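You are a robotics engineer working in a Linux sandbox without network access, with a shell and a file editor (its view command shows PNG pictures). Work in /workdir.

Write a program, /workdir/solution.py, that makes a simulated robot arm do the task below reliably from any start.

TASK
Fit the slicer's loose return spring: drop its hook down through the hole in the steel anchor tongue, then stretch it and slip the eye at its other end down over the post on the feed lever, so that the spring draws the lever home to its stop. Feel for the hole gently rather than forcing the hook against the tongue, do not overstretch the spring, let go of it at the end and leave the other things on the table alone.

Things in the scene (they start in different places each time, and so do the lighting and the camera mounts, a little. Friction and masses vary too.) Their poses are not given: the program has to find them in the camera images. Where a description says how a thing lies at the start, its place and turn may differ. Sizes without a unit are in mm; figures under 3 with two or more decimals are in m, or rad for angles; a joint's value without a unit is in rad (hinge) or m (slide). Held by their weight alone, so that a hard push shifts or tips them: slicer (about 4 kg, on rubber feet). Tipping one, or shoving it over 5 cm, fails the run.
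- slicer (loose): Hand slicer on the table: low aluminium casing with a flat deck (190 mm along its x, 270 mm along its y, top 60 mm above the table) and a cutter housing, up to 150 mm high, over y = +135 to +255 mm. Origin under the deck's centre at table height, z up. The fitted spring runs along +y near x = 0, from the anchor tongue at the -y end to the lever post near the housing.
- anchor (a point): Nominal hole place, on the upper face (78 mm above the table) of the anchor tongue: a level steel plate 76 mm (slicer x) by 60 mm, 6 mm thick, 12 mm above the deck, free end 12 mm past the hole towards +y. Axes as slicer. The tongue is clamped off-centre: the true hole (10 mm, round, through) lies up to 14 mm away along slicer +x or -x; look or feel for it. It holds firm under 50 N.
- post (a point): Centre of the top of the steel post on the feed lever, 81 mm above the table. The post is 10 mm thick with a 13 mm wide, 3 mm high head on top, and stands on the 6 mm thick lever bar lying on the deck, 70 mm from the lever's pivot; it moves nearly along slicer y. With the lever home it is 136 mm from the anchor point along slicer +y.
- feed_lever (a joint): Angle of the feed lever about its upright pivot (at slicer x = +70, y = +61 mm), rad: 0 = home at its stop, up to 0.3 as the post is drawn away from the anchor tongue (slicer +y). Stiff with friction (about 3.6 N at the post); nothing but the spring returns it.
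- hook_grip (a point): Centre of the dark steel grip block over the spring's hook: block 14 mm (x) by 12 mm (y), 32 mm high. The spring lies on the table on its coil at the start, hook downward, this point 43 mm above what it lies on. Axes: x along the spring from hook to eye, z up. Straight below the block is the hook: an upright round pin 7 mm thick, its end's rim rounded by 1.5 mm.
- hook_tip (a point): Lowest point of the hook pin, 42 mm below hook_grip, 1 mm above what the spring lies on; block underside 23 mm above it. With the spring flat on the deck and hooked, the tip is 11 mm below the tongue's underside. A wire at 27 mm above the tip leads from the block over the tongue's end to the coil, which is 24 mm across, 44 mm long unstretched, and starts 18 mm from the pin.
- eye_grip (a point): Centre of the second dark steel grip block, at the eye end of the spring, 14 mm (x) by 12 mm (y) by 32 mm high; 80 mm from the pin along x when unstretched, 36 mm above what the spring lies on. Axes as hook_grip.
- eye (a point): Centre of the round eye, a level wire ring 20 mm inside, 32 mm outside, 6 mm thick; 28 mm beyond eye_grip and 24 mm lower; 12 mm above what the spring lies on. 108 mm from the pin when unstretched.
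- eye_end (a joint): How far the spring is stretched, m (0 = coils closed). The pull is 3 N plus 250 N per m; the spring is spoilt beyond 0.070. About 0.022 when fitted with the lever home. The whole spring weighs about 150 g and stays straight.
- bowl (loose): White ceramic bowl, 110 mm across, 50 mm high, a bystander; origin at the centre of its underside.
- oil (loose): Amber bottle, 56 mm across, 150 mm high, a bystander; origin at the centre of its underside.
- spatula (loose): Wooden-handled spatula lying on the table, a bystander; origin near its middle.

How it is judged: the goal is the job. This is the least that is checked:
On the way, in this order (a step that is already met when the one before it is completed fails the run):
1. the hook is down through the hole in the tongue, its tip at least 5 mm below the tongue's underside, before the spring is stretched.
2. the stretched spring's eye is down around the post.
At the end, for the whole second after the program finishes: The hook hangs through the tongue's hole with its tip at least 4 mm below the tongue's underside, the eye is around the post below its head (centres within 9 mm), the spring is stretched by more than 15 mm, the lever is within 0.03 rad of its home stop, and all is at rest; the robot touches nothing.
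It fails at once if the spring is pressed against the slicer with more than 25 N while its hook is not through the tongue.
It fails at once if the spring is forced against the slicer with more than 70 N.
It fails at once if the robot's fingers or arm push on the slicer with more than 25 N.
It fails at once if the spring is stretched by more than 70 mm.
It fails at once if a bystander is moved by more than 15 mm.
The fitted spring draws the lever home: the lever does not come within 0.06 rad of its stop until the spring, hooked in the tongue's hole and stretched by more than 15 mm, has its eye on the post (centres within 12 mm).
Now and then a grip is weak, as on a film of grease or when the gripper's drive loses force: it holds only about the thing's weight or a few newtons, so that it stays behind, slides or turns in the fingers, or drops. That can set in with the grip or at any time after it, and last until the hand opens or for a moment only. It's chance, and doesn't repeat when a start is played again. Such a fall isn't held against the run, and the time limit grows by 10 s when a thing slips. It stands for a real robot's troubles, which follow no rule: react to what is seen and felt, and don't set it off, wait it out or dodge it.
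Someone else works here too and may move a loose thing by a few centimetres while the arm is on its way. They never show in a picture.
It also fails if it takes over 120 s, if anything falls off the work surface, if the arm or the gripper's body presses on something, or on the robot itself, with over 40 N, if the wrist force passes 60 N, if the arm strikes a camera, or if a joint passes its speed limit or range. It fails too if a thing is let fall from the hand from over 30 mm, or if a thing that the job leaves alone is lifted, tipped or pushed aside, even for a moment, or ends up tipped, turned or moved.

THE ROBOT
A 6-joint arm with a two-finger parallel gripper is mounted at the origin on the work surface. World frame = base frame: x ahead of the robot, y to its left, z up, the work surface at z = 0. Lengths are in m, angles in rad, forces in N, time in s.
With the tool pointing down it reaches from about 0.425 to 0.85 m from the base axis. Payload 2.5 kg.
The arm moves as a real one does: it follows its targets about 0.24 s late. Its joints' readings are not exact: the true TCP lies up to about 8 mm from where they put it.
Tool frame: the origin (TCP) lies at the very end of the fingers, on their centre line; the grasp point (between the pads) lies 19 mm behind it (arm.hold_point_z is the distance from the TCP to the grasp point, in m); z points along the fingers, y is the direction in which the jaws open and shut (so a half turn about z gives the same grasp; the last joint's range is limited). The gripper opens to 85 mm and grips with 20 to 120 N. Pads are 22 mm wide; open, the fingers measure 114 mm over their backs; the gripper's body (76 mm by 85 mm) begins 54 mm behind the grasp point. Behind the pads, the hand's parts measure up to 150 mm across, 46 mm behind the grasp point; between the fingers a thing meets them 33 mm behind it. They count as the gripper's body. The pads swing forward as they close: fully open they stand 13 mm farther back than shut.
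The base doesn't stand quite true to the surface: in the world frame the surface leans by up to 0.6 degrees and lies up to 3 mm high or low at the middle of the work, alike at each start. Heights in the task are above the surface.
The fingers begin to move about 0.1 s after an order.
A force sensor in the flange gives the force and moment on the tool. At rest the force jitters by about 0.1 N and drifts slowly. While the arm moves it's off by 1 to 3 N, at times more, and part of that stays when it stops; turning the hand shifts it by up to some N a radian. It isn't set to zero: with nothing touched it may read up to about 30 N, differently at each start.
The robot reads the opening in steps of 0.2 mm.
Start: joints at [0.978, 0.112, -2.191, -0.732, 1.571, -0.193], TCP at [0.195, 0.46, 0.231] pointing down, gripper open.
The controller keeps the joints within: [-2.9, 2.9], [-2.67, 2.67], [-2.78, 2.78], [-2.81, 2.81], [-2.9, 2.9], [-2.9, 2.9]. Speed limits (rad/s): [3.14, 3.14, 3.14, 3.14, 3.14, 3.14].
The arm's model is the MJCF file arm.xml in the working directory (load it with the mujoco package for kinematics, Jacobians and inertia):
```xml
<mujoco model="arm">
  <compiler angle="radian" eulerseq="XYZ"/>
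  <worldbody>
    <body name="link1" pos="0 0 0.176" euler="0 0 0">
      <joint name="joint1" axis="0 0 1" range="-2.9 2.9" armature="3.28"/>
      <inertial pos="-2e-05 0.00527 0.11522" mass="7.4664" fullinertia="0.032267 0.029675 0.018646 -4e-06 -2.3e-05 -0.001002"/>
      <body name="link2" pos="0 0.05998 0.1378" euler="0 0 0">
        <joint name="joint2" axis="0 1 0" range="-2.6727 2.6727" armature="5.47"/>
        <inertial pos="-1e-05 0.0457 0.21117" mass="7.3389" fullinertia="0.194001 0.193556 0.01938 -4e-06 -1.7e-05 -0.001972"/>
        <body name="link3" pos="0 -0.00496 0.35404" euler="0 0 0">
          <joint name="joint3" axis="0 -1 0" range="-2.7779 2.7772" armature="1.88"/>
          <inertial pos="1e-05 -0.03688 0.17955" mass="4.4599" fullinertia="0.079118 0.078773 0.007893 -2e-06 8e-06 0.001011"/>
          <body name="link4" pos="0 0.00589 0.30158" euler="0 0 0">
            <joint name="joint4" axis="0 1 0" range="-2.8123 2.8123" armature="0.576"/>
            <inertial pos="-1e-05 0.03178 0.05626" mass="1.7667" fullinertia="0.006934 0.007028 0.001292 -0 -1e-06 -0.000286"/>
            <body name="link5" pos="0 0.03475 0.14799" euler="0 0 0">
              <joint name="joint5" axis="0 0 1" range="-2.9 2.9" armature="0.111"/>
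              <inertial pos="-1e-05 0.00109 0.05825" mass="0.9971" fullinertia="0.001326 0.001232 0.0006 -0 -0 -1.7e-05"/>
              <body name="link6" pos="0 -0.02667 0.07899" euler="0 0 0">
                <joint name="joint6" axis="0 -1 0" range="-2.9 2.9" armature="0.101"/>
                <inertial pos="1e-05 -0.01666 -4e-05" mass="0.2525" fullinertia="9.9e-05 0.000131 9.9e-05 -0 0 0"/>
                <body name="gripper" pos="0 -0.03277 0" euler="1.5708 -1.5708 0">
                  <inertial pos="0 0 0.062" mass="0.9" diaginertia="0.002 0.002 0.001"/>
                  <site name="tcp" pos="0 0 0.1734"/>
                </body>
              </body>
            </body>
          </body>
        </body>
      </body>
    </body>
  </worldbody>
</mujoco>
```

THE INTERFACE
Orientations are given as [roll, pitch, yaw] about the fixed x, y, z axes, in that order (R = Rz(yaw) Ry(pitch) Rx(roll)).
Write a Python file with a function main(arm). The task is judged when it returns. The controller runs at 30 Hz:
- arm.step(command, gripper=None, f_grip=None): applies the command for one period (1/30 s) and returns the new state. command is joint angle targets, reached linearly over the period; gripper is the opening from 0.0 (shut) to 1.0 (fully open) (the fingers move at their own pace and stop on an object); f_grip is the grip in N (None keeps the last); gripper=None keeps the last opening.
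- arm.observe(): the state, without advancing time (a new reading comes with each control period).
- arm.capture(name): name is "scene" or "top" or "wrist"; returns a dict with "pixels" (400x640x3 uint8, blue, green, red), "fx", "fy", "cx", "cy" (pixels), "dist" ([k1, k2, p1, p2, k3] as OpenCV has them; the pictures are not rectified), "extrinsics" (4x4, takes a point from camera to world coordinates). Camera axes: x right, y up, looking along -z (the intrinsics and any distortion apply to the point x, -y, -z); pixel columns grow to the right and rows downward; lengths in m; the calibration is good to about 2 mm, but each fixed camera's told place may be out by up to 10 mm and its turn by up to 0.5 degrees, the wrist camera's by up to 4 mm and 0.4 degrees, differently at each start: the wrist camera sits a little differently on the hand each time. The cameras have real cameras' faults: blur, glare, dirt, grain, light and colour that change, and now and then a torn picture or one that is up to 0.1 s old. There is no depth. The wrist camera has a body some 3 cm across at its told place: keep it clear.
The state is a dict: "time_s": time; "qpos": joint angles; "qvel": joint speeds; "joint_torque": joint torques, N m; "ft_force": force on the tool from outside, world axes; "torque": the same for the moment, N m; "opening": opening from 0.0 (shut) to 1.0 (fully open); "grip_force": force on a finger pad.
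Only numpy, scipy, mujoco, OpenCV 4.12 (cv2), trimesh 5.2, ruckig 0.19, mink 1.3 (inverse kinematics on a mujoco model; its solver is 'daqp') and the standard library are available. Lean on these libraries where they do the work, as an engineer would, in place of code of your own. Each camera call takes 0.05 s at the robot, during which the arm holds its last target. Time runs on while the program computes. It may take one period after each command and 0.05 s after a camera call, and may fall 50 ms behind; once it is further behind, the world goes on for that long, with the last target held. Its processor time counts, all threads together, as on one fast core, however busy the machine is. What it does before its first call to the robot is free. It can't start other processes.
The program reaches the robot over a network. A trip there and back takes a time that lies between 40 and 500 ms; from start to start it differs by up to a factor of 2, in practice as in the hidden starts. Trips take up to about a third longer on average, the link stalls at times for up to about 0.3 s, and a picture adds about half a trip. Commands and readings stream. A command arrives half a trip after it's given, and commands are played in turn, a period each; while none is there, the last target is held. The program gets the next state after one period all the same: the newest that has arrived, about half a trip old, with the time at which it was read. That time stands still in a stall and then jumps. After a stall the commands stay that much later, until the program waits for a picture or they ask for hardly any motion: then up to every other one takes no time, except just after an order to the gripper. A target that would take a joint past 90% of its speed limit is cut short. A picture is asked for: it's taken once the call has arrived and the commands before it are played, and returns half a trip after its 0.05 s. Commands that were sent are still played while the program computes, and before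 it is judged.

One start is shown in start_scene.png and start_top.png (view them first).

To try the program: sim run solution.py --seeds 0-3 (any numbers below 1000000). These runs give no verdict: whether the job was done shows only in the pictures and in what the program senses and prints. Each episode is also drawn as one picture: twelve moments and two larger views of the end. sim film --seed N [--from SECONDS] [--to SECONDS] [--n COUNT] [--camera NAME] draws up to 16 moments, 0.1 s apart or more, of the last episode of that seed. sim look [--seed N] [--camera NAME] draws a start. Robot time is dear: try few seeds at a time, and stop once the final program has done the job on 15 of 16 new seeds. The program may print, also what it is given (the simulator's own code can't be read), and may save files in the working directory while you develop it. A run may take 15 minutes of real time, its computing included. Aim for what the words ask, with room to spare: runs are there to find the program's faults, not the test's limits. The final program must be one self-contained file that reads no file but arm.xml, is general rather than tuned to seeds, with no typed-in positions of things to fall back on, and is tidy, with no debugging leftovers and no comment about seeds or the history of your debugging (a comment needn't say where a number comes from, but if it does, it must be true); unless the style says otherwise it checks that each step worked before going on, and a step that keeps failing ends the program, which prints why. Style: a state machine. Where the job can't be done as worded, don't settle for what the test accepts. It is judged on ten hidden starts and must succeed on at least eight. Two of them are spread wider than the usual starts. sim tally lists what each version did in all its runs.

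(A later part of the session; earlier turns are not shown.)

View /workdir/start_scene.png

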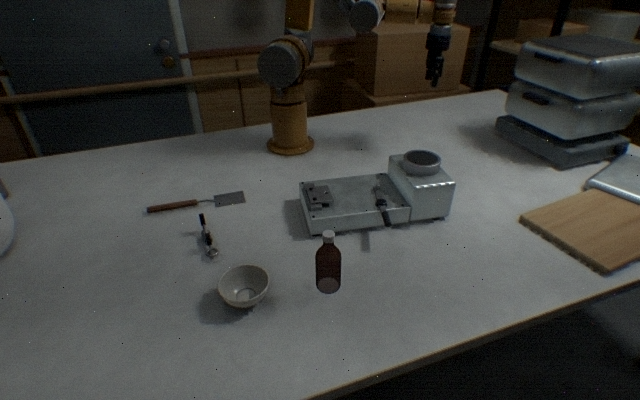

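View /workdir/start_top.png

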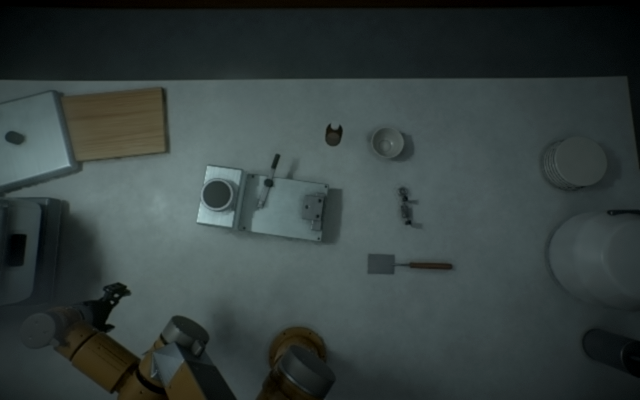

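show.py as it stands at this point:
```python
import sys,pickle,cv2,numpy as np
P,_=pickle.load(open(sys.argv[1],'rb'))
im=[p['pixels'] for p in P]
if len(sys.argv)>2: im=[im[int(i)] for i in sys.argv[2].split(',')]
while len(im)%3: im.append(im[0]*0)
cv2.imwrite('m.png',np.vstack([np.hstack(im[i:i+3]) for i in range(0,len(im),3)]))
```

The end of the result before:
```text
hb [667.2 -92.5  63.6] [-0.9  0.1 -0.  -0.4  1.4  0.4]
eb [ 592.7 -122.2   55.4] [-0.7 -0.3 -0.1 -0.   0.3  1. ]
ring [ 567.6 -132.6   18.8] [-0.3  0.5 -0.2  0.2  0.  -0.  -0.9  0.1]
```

```bash
cd /workdir; cat > e2b.py <<'E'
def main(arm):
    np.set_printoptions(precision=3,suppress=True,linewidth=150)
    r=R(arm); D=np.radians
    def cap(n):
        r.cap(); f=np.mean([np.r_[s['ft_force'],s['torque']] for _,s in r.log[-8:]],0); print(len(r.pics)-1,n,round(r.s['time_s'],1),f,round(r.s['opening']*85,1),round(r.s['grip_force'],1))
    def up(dz,t): T=r.fk(r.q); T[2,3]+=dz; r.movel(T,t)
    def touch(dist,v,lim):
        T=r.fk(r.q); r.wait(.5); f0=np.mean([s['ft_force'] for _,s in r.log[-8:]],0); k=len(r.log); hit=False
        for i in range(int(dist/v/DT)):
            T[2,3]-=v*DT; r.step(r.ik(T,r.q))
            if r.s['ft_force'][2]-f0[2]>lim: hit=True; break
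        r.wait(.8)
        for q,s in r.log[max(k,len(r.log)-42)::3]: print('   ',round(s['time_s'],2),round(r.fk(q)[2,3]*1e3,2),round(r.fk(s['qpos'])[2,3]*1e3,2),s['ft_force']-f0,s['torque'])
        return hit
    y=np.arctan2(-40.1,-99.6); h=np.array([.6672,-.0925])
    r.movej(pose([.6,-.1,.22],y)); r.wait(.1,.5,60); r.movel(pose([*h,.08],y),1.5); cap('hover')
    r.movel(pose([*h,.036],y),1.); cap('down'); r.wait(1,0,60); cap('closed'); up(.17,1.5); cap('lifted')
    y=D(-100); h=np.array([.53,-.15])
    r.movej(pose([*h,.2],y)); r.movel(pose([*h,.042],y),1.5); touch(.012,.004,2); r.wait(.7,.5); up(.1,1); cap('placed')
    y=D(80); r.movej(pose([*h,.13],y)); r.movel(pose([*h,.08],y),1); cap('hover2'); r.movel(pose([*h,.036],y),1.); cap('down'); r.wait(1,0,60); cap('closed'); up(.11,1.2); cap('lifted')
    y=D(73.6-180); h=np.array([.5648,.0411])
    r.movej(pose([.53,-.15,.15],y)); r.movel(pose([h[0]-.015,h[1]+.004,.122],y),1.5); cap('beside'); touch(.016,.003,2.5); cap('touch'); up(.008,.5)
    r.movel(pose([*h,.122],y),.8); cap('over'); hit=touch(.028,.004,2.5); cap('in')
    r.wait(.7,.5); up(.07,1); cap('released')
    y=D(76); e=h+.08*np.array([np.cos(D(73.6)),np.sin(D(73.6))])
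    r.movej(pose([*e,.17],y)); cap('eye hover');r.movel(pose([*e,.125],y),1); cap('eye hover')
    r.save('d/e2.pkl')
E
cat base.py e2b.py > e2.py; sim run e2.py --seeds 0; python show.py d/e2.pkl
```

View /workdir/m.png

```text
seed 0: ran (69.14 s)
  peaks (forces smoothed over 0.04 s; joint_speed as a share of its limit): {'wrist_N': 12.54, 'joint_speed': 0.68}
  printed:
    0 hover 5.4 [ -5.012  -5.502 -13.365  -0.08    0.186  -0.049] 42.5 0.0
    1 down 7.7 [ -4.814  -5.352 -13.163  -0.08    0.182  -0.047] 42.5 0.0
    2 closed 10.0 [ -4.763  -5.432 -12.007  -0.107   0.192  -0.048] 10.6 62.4
    3 lifted 12.8 [ -4.677  -5.41  -15.216  -0.049   0.104  -0.052] 10.6 61.9
        17.53 35.07 37.6 [-0.31  -0.217 -0.225] [-0.234  0.009 -0.071]
        17.6 34.67 37.33 [-0.477 -0.23  -0.202] [-0.228  0.014 -0.076]
        17.71 34.27 36.9 [-0.743 -0.093  0.045] [-0.212  0.005 -0.064]
        17.82 33.87 36.44 [-0.332  0.164  0.308] [-0.218  0.028 -0.066]
        17.94 33.47 35.97 [-0.312  0.216  0.358] [-0.202  0.001 -0.065]
        18.03 33.07 35.76 [-0.302  0.289  1.534] [-0.238  0.027 -0.079]
        18.12 32.8 35.61 [-0.458  0.708  2.584] [-0.244  0.07  -0.089]
        18.19 32.8 35.5 [-0.726  0.583  3.513] [-0.265  0.098 -0.092]
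        18.33 32.8 35.23 [-0.694  0.87   6.029] [-0.308  0.16  -0.104]
        18.38 32.8 35.16 [-1.012  1.358  7.07 ] [-0.32   0.179 -0.12 ]
        18.53 32.8 34.9 [-1.274  1.623  9.817] [-0.36   0.267 -0.13 ]
        18.63 32.8 34.8 [-1.518  1.831 10.329] [-0.385  0.341 -0.147]
        18.73 32.8 34.74 [-1.766  2.156 11.259] [-0.392  0.37  -0.149]
        18.84 32.8 34.71 [-2.011  1.994 11.171] [-0.407  0.384 -0.161]
    4 placed 21.9 [  3.092  -9.273 -13.556  -0.277   0.027  -0.065] 42.5 0.0
    5 hover2 26.9 [  2.173   8.326 -13.395   0.202  -0.182  -0.082] 42.5 0.0
    6 down 29.3 [  2.044   8.661 -12.953   0.214  -0.191  -0.084] 42.5 0.0
    7 closed 31.6 [  2.476   8.818 -11.64    0.244  -0.221  -0.084] 10.6 62.6
    8 lifted 34.1 [  2.536   8.657 -14.808   0.281  -0.21   -0.089] 10.6 62.2
    9 beside 39.6 [  2.047  -9.285 -14.959  -0.336   0.056  -0.064] 10.6 62.2
        43.45 112.1 113.98 [ 0.066  0.238 -0.044] [-0.337  0.059 -0.074]
        43.53 111.8 113.73 [0.038 0.05  0.096] [-0.337  0.069 -0.079]
        43.62 111.5 113.45 [-0.131  0.186  0.13 ] [-0.348  0.068 -0.064]
        43.74 111.2 113.18 [-0.43   0.115  0.971] [-0.337  0.118 -0.058]
        43.82 110.9 113.14 [-0.213  0.267  1.732] [-0.333  0.138 -0.06 ]
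        43.88 110.6 113.12 [-0.303 -0.089  2.222] [-0.344  0.161 -0.068]
        44.05 110.4 113.02 [-0.982 -0.364  5.418] [-0.341  0.321 -0.071]
        44.09 110.4 112.99 [-1.364 -0.076  6.411] [-0.339  0.409 -0.06 ]
        44.18 110.4 112.93 [-1.685 -0.029  8.267] [-0.319  0.504 -0.072]
        44.33 110.4 112.89 [-2.567 -0.194  9.8  ] [-0.33   0.618 -0.066]
        44.42 110.4 112.86 [-2.739 -0.015 10.78 ] [-0.294  0.672 -0.061]
        44.55 110.4 112.82 [-2.862  0.08  12.096] [-0.305  0.769 -0.051]
        44.64 110.4 112.81 [-3.067  0.058 12.7  ] [-0.3    0.792 -0.061]
        44.67 110.4 112.8 [-3.069  0.1   12.803] [-0.318  0.775 -0.061]
    10 touch 46.1 [-1.232 -9.365 -1.797 -0.315  0.768 -0.059] 10.6 64.0
    11 over 48.7 [  1.979  -9.124 -15.043  -0.344   0.057  -0.063] 10.6 62.3
        55.64 96.27 99.01 [ 0.341 -0.04   0.285] [-0.356  0.054 -0.059]
        55.75 95.87 98.57 [ 0.229 -0.146  0.17 ] [-0.349  0.055 -0.074]
        55.8 95.47 98.37 [ 0.071 -0.107  0.111] [-0.361  0.061 -0.068]
        55.89 95.07 98.01 [0.205 0.133 0.312] [-0.349  0.065 -0.062]
        56.03 94.67 97.44 [ 0.287 -0.11   0.472] [-0.335  0.049 -0.076]
        56.14 94.27 97.01 [ 0.051 -0.198  0.076] [-0.344  0.063 -0.071]
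        56.23 94.0 96.67 [ 0.    -0.42   0.142] [-0.37   0.05  -0.069]
        56.35 94.0 96.23 [ 0.1   -0.001  0.877] [-0.35   0.097 -0.05 ]
        56.43 94.0 96.17 [-0.164 -0.287  2.17 ] [-0.315  0.133 -0.059]
        56.54 94.0 96.1 [-0.22  -0.309  4.058] [-0.3    0.168 -0.05 ]
        56.65 94.0 96.01 [-1.04   0.094  6.561] [-0.268  0.26  -0.043]
        56.73 94.0 95.94 [-1.246 -0.372  8.598] [-0.255  0.317 -0.053]
        56.81 94.0 95.89 [-3.007 -0.481 10.567] [-0.253  0.637 -0.019]
        56.93 94.0 95.86 [-4.497 -0.612 12.032] [-0.251  0.952 -0.029]
    12 in 58.2 [-3.508 -9.952 -1.669 -0.249  1.128 -0.009] 10.6 64.0
    13 released 61.3 [  2.073  -9.378 -13.631  -0.274   0.043  -0.063] 42.5 0.0
    14 eye hover 65.2 [  2.887   8.416 -13.176   0.2    -0.21   -0.087] 42.5 0.0
    15 eye hover 67.5 [  3.096   8.601 -12.986   0.218  -0.207  -0.092] 42.5 0.0
seed 0 drawn, picture: /workdir/pics/film_3_0.png
1 run
```

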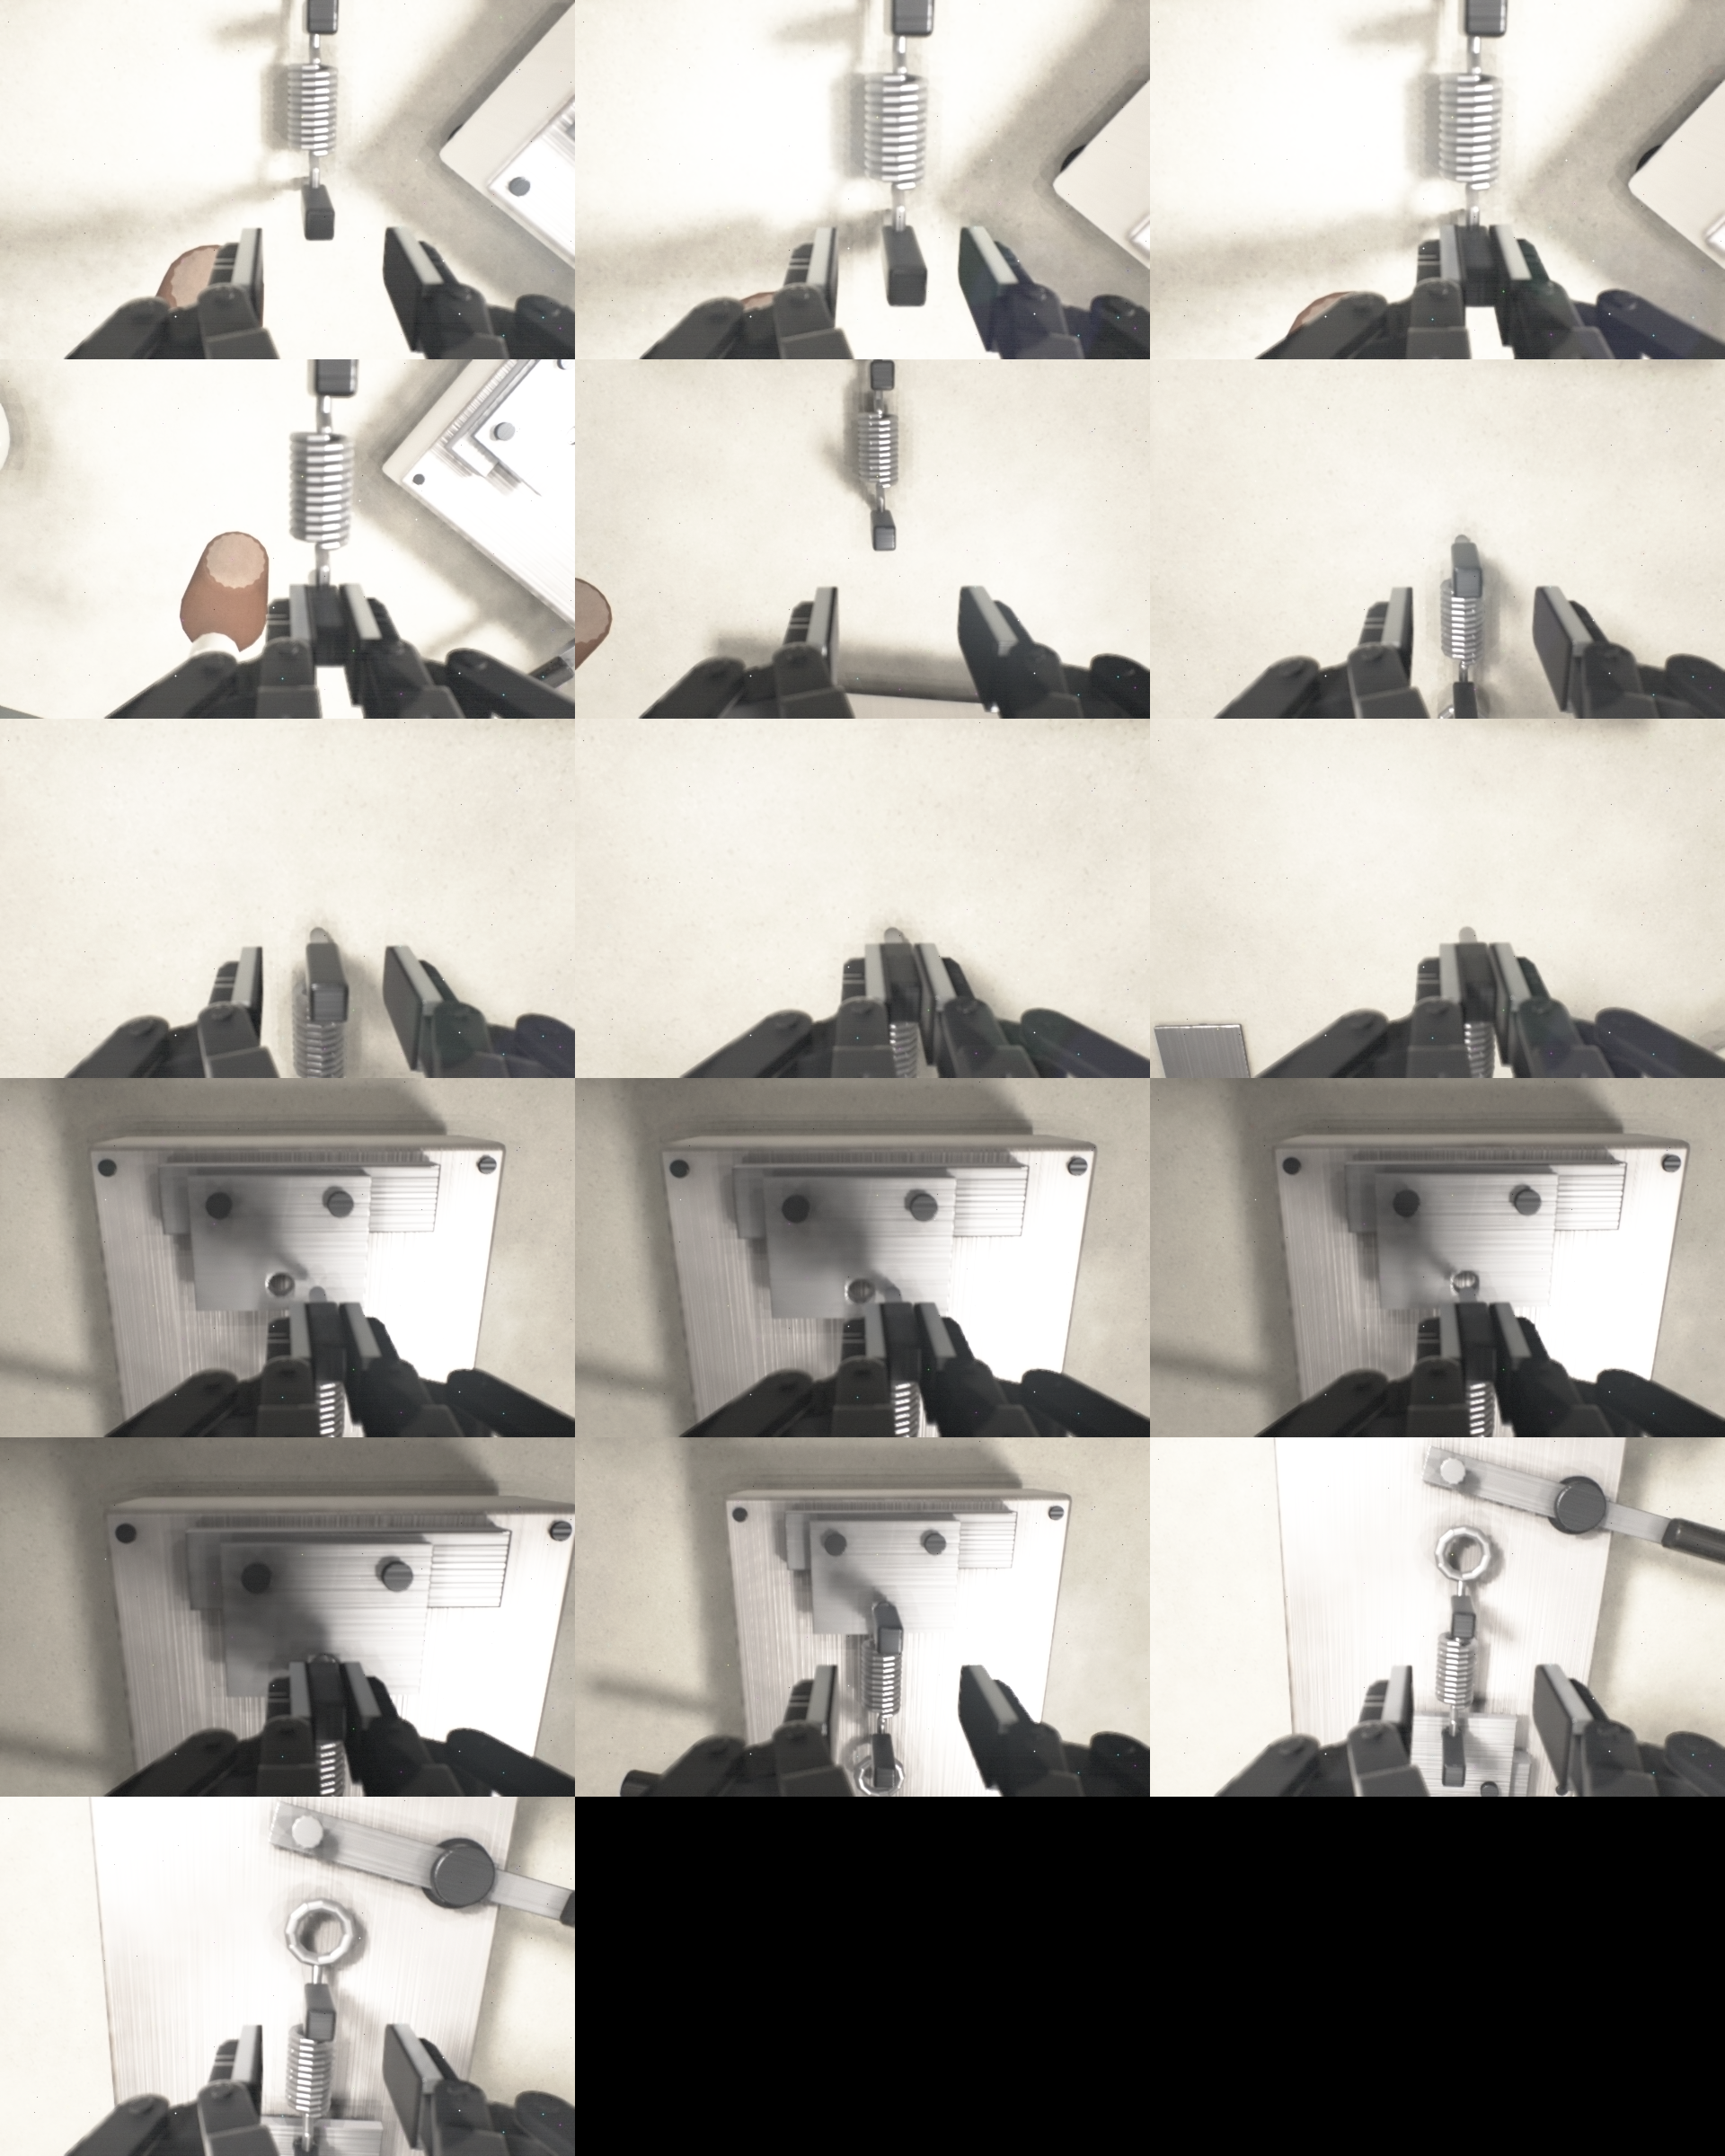

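```bash
cd /workdir; python - <<'E'
s=open('e2b.py').read()
s=s[:s.index("    y=np.arctan2(-40.1")]+'''    y=np.arctan2(-40.1,-99.6)-np.pi/2; e=np.array([.5927,-.1222])
    r.movej(pose([.575,.06,.25],D(-16))); cap('slicer')
    r.movej(pose([.6,-.1,.22],y)); cap('survey'); r.wait(.1,.42,80); r.movel(pose([*e,.085],y),1.5); cap('hover')
    r.movel(pose([*e,.037],y),1.); cap('down'); r.wait(1,0,80); cap('closed'); up(.15,1.5); cap('lifted')
    h=np.array([.5648,.0411]); d=np.array([.6017,.189])-h; L=np.linalg.norm(d); d/=L; y=np.arctan2(d[1],d[0])-np.pi/2; e=h+.08*d
    r.movej(pose([*e,.187],y)); r.movel(pose([*(e-.012*d),.123],y),1.2); cap('beside'); touch(.014,.003,2.); cap('touch'); up(.008,.5)
    r.movel(pose([*e,.123],y),.8); cap('over'); hit=touch(.024,.005,2.5); cap('in')
    if not hit:
        T0=r.fk(r.q); c=np.r_[h,.08]; ax=np.array([d[1],-d[0],0])
        def P(th,s):
            T=T0.copy(); T[:2,3]+=s*d; Q=Rot.from_rotvec(ax*th).as_matrix(); T[:3,3]=c+Q@(T[:3,3]-c); T[:3,:3]=Q@T[:3,:3]; return T
        r.movel(P(.11,0),1); cap('tilt'); r.movel(P(.11,.02),1); cap('half'); r.movel(P(.11,L-.108),1); cap('stretched'); r.movel(P(0,L-.108),2); cap('lowered')
        r.movel(P(0,.026),2); cap('eased'); r.wait(.8,.42); up(.07,1); cap('released')
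    r.save('d/e3.pkl')
'''
open('e3b.py','w').write(s)
E
cat base.py e3b.py > e3.py; sim run e3.py --seeds 0; python show.py d/e3.pkl
```

View /workdir/m.png

```text
seed 0: ran (55.98 s)
  peaks (forces smoothed over 0.04 s; joint_speed as a share of its limit): {'wrist_N': 12.49, 'joint_speed': 0.67}
  printed:
    0 slicer 3.3 [ 11.491  -0.78  -13.897  -0.169  -0.324  -0.1  ] 84.9 0.0
    1 survey 6.7 [ -2.273   7.349 -13.284   0.233  -0.048  -0.075] 84.9 0.0
    2 hover 9.5 [ -2.274   6.984 -13.283   0.228  -0.041  -0.064] 35.7 0.0
    3 down 11.8 [ -2.455   6.838 -13.284   0.228  -0.039  -0.069] 35.7 0.0
    4 closed 14.1 [ -2.254   7.067 -11.941   0.253  -0.048  -0.068] 11.5 80.9
    5 lifted 16.9 [ -2.369   7.005 -15.168   0.209  -0.005  -0.075] 11.5 80.5
    6 beside 21.6 [ 11.364  -0.575 -14.793  -0.096  -0.345  -0.099] 11.5 80.5
        25.18 113.7 116.02 [-0.146 -0.344 -0.323] [-0.098 -0.348 -0.107]
        25.27 113.4 115.75 [-0.119 -0.323 -0.107] [-0.109 -0.34  -0.097]
        25.38 113.1 115.42 [-0.067 -0.245 -0.367] [-0.114 -0.345 -0.105]
        25.48 112.8 115.16 [-0.114 -0.142  0.324] [-0.125 -0.321 -0.097]
        25.58 112.5 115.02 [ 0.091 -0.316  0.556] [-0.161 -0.29  -0.116]
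        25.62 112.2 114.95 [-0.043 -0.361  0.911] [-0.154 -0.296 -0.099]
        25.78 112.0 114.62 [-0.233  0.192  2.361] [-0.159 -0.257 -0.129]
        25.88 112.0 114.41 [-0.522  0.308  3.059] [-0.151 -0.249 -0.123]
        25.97 112.0 114.2 [-0.499  0.177  3.81 ] [-0.167 -0.235 -0.131]
        26.07 112.0 113.94 [-0.242  0.394  4.568] [-0.172 -0.236 -0.124]
        26.17 112.0 113.71 [-0.454  0.535  5.225] [-0.186 -0.233 -0.131]
        26.27 112.0 113.43 [-0.571  0.537  5.901] [-0.188 -0.22  -0.117]
        26.39 112.0 113.13 [-0.366  0.82   7.036] [-0.209 -0.213 -0.131]
        26.49 112.0 113.0 [-0.563  0.946  7.447] [-0.225 -0.184 -0.134]
    7 touch 27.8 [10.788  0.552 -7.055 -0.219 -0.145 -0.143] 11.5 81.5
    8 over 30.4 [ 11.349  -0.614 -15.297  -0.108  -0.347  -0.101] 11.5 80.5
        35.08 101.83 105.59 [0.106 0.07  0.292] [-0.109 -0.359 -0.109]
        35.21 101.33 104.92 [-0.072  0.245  0.278] [-0.102 -0.353 -0.092]
        35.29 100.83 104.51 [-0.356  0.106  0.389] [-0.099 -0.348 -0.101]
        35.38 100.33 104.05 [0.095 0.013 0.49 ] [-0.112 -0.357 -0.098]
        35.51 99.83 103.42 [-0.053 -0.124  0.364] [-0.114 -0.357 -0.096]
        35.59 99.33 103.01 [-0.164 -0.313  0.388] [-0.117 -0.352 -0.108]
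        35.65 99.0 102.72 [-0.031 -0.065  0.257] [-0.115 -0.345 -0.101]
        35.75 99.0 102.21 [-0.176 -0.003  0.221] [-0.097 -0.344 -0.1  ]
        35.83 99.0 101.8 [-0.394  0.168  0.429] [-0.106 -0.342 -0.096]
        35.99 99.0 101.01 [-0.196 -0.024  0.736] [-0.105 -0.358 -0.098]
        36.11 99.0 100.42 [-0.099  0.092  0.66 ] [-0.093 -0.352 -0.104]
        36.19 99.0 100.01 [0.036 0.224 0.686] [-0.096 -0.351 -0.113]
        36.28 99.0 99.56 [-0.011  0.119  0.293] [-0.099 -0.354 -0.096]
        36.41 99.0 99.21 [-0.226  0.323  0.097] [-0.112 -0.347 -0.087]
    9 in 37.8 [ 11.526  -0.538 -14.751  -0.101  -0.346  -0.097] 11.5 80.5
    10 tilt 40.1 [ 11.503  -0.346 -15.084  -0.266  -0.296  -0.143] 11.5 80.6
    11 half 42.3 [ 10.14   -7.259 -15.677  -1.75    0.014  -0.103] 11.5 80.5
    12 stretched 44.6 [  8.968 -12.615 -16.739  -2.832   0.256  -0.071] 11.5 80.5
    13 lowered 47.9 [  8.434 -11.434 -14.074  -2.54    0.333  -0.052] 11.5 80.6
    14 eased 51.3 [  7.856  -4.161 -14.256  -1.062   0.517   0.013] 11.5 80.7
    15 released 54.3 [ 11.608  -0.77  -13.757  -0.16   -0.326  -0.1  ] 35.7 0.0
seed 0 drawn, picture: /workdir/pics/film_4_0.png
1 run
```

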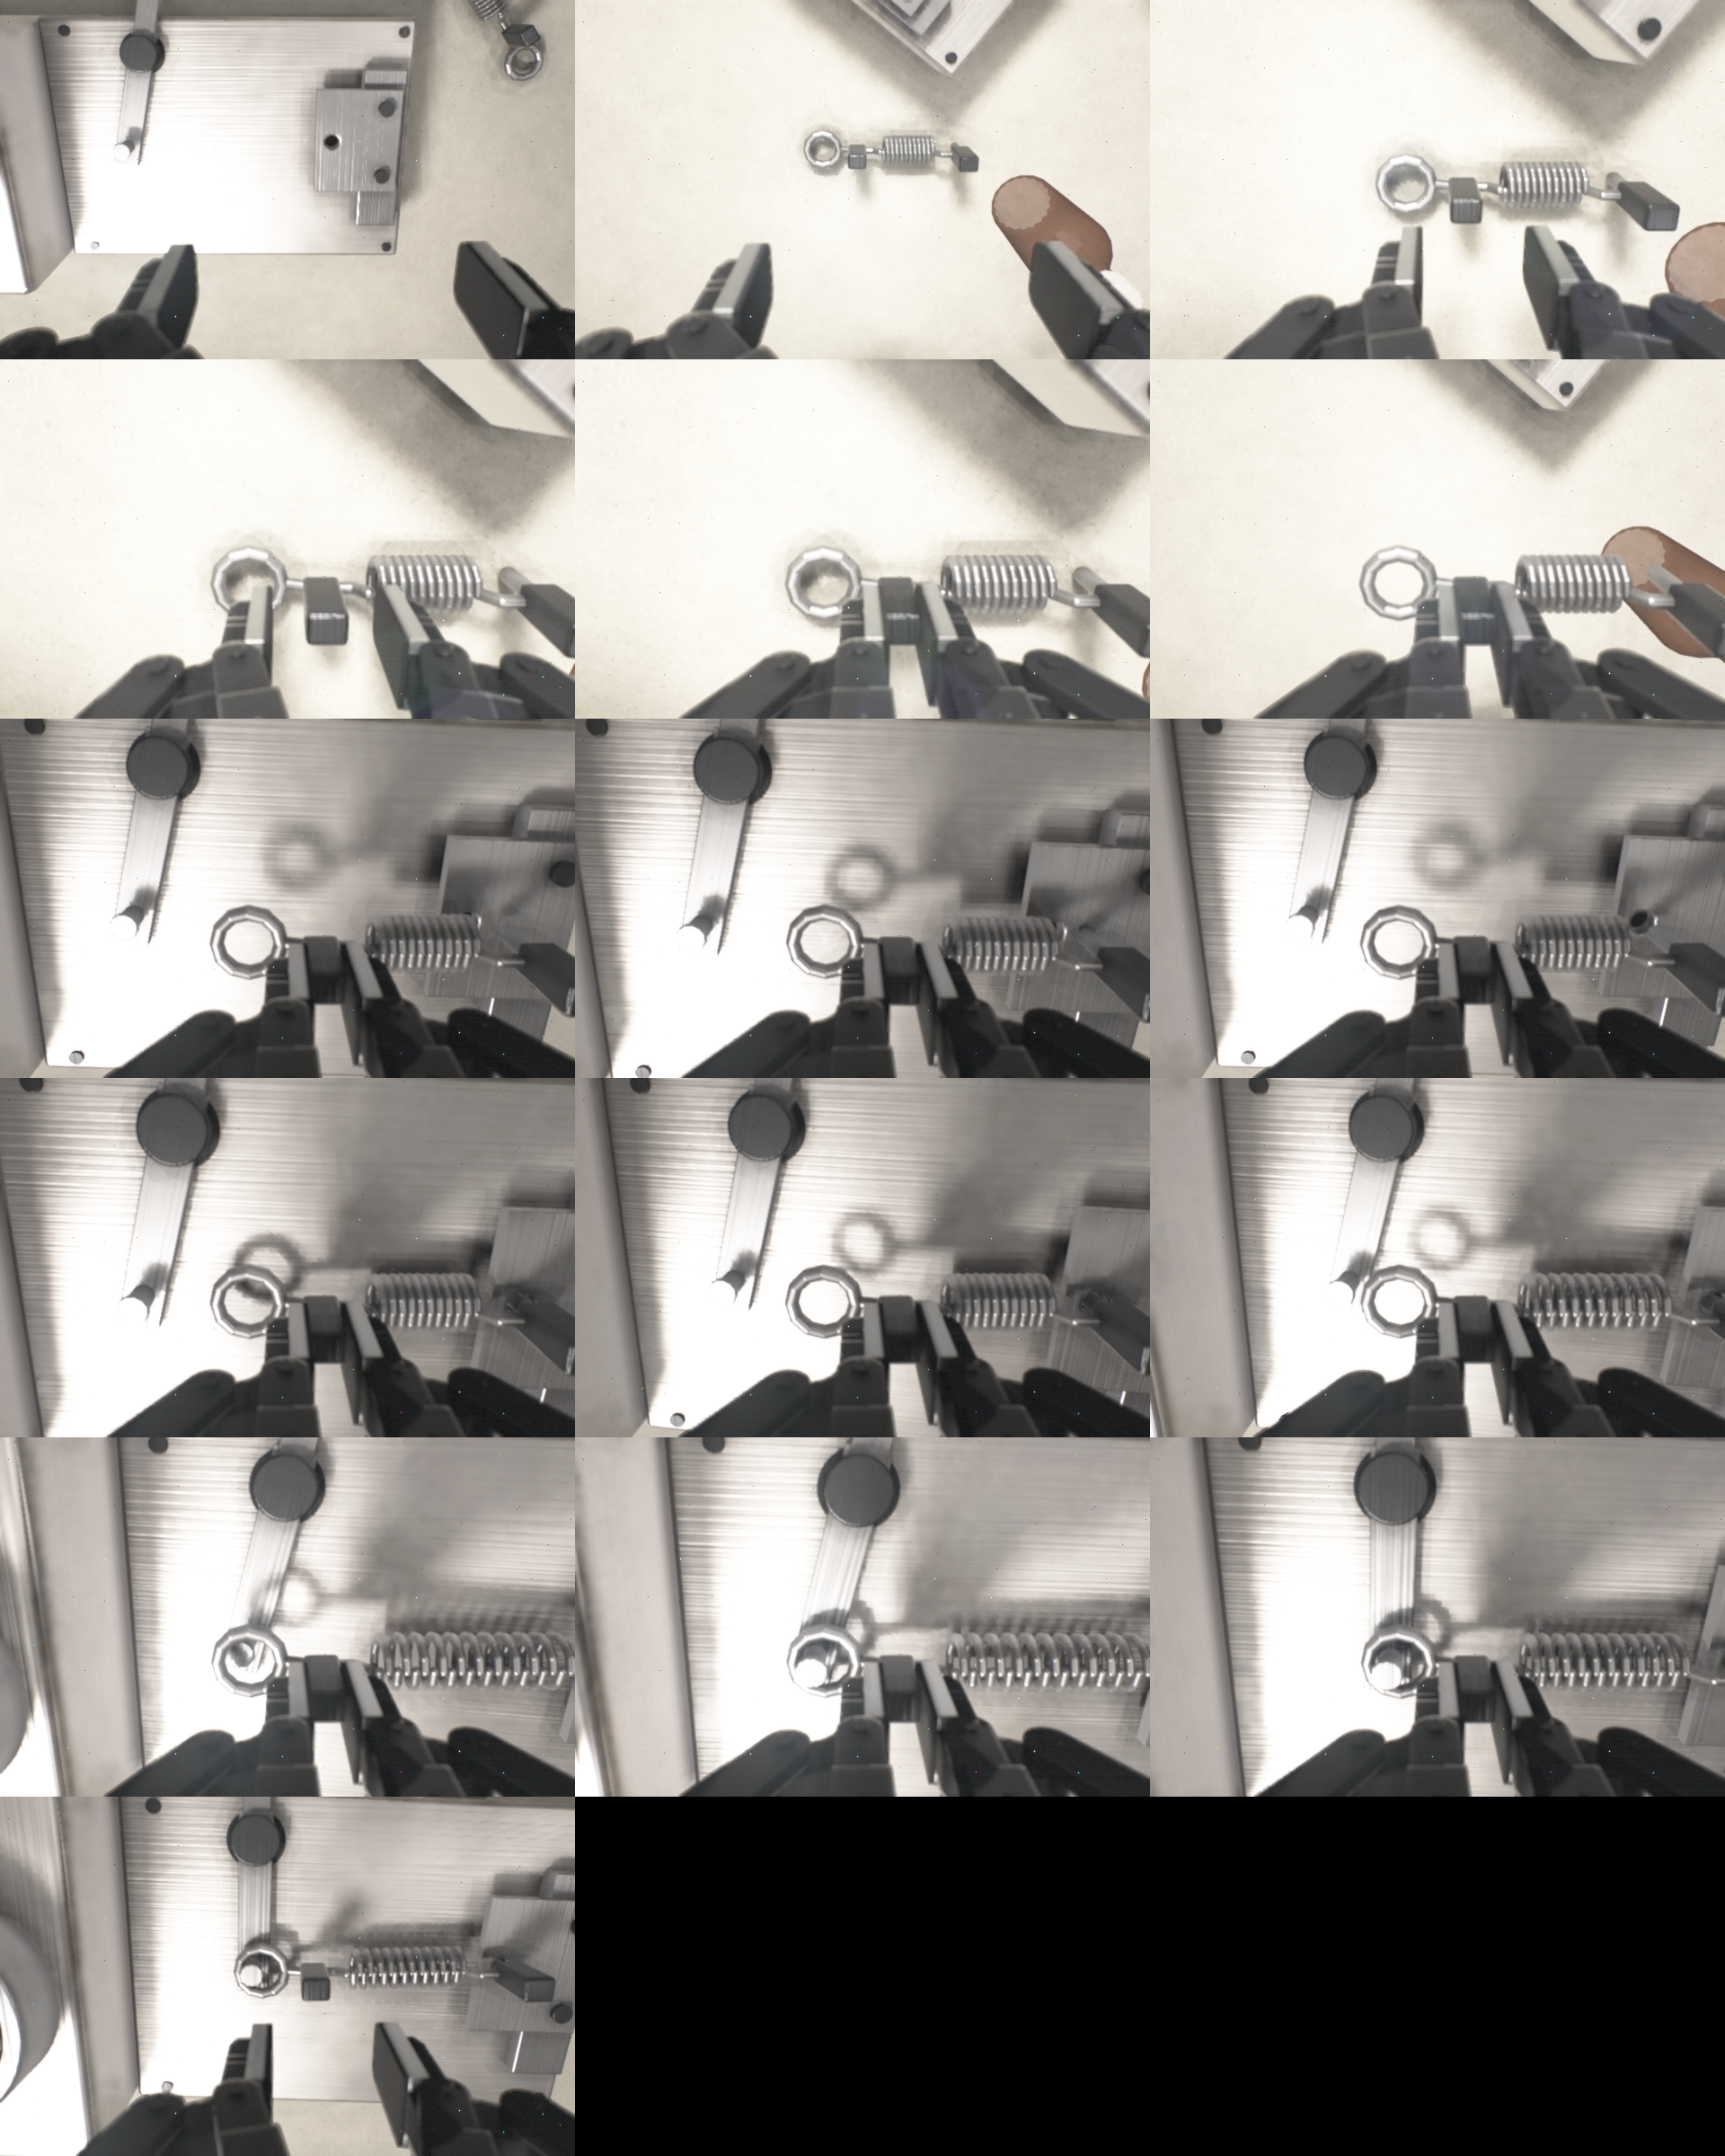

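```bash
cd /workdir; python - <<'E'
s=open('e2b.py').read()
s=s[:s.index("    y=np.arctan2(-40.1")]+'''    y=np.arctan2(-40.1,-99.6)-np.pi/2; e=np.array([.5927,-.1222])
    r.movej(pose([.6,-.1,.22],y)); r.wait(.1,.42,80); r.movel(pose([*e,.085],y),1.5)
    r.movel(pose([*e,.037],y),1.); r.wait(1.3,0,80); up(.03,.7)
    e=np.array([.56,-.2]); r.movel(pose([*e,.067],y),1)
    u=np.array([np.cos(y),np.sin(y)])
    r.movel(pose([*(e+u*.01),.042],y,D(35)),1.5); cap('rolled'); r.wait(1,.42); cap('let go'); up(.06,.8); r.movel(pose([*e,.13],y),1); cap('after'); r.save('d/e4.pkl')
    r.movel(pose([*e,.037],y),1.5); cap('down'); r.wait(1.3,0,80); up(.1,1.2); cap('held'); r.save('d/e4.pkl')
    for g in np.arange(13,19,.5): r.wait(.25,g/85,20); print(g,r.s['opening']*85,r.s['grip_force'],r.s['ft_force'],r.s['torque'])
    r.wait(.3,.42); cap('dropped'); r.save('d/e4.pkl'); up(.1,1); cap('dropped'); r.save('d/e4.pkl')
'''
open('e4b.py','w').write(s)
E
cat base.py e4b.py > e4.py; sim run e4.py --seeds 0; python show.py d/e4.pkl
```

View /workdir/m.png

```text
seed 0: ran (31.39 s)
  peaks (forces smoothed over 0.04 s; joint_speed as a share of its limit): {'wrist_N': 7.04, 'joint_speed': 0.55}
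  printed:
    0 rolled 10.9 [ -1.553   5.317 -19.569   1.072   0.308  -0.039] 11.3 79.9
    1 let go 13.2 [ -1.519   5.265 -18.325   0.923   0.189  -0.04 ] 35.7 0.0
    2 after 16.3 [ -2.503   6.714 -13.554   0.246  -0.042  -0.074] 35.7 0.0
    3 down 19.1 [ -2.321   6.809 -12.934   0.219  -0.041  -0.07 ] 35.7 0.0
    4 held 22.9 [ -2.341   7.133 -13.576   0.23   -0.049  -0.067] 0.0 0.0
    13.0 0.0 0.0 [ -2.467   7.109 -13.578] [ 0.226 -0.048 -0.07 ]
    13.5 1.3237704918032787 0.0 [ -2.49    7.138 -13.614] [ 0.225 -0.049 -0.076]
    14.0 13.237704918032787 0.0 [ -2.393   6.965 -13.569] [ 0.232 -0.056 -0.075]
    14.5 13.426814988290397 0.0 [ -2.534   7.175 -13.653] [ 0.237 -0.056 -0.073]
    15.0 13.994145199063233 0.0 [ -2.408   6.957 -13.738] [ 0.237 -0.049 -0.058]
    15.5 14.561475409836067 0.0 [ -2.392   6.766 -13.701] [ 0.21  -0.045 -0.076]
    16.0 14.939695550351288 0.0 [ -2.277   7.027 -13.664] [ 0.215 -0.042 -0.072]
    16.5 15.50702576112412 0.0 [ -2.349   7.049 -13.737] [ 0.233 -0.045 -0.073]
    17.0 15.50702576112412 0.0 [ -2.52    6.893 -13.655] [ 0.237 -0.045 -0.073]
    17.5 16.452576112412174 0.0 [ -2.435   6.815 -13.544] [ 0.213 -0.041 -0.077]
    18.0 17.019906323185012 0.0 [ -2.523   7.063 -13.506] [ 0.227 -0.05  -0.068]
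    18.5 17.398126463700237 0.0 [ -2.359   7.069 -13.661] [ 0.225 -0.06  -0.07 ]
    5 dropped 27.4 [ -2.406   6.931 -13.68    0.221  -0.047  -0.073] 35.7 0.0
    6 dropped 29.7 [ -2.312   7.03  -13.585   0.223  -0.042  -0.074] 35.7 0.0
seed 0 drawn, picture: /workdir/pics/film_5_0.png
1 run
```

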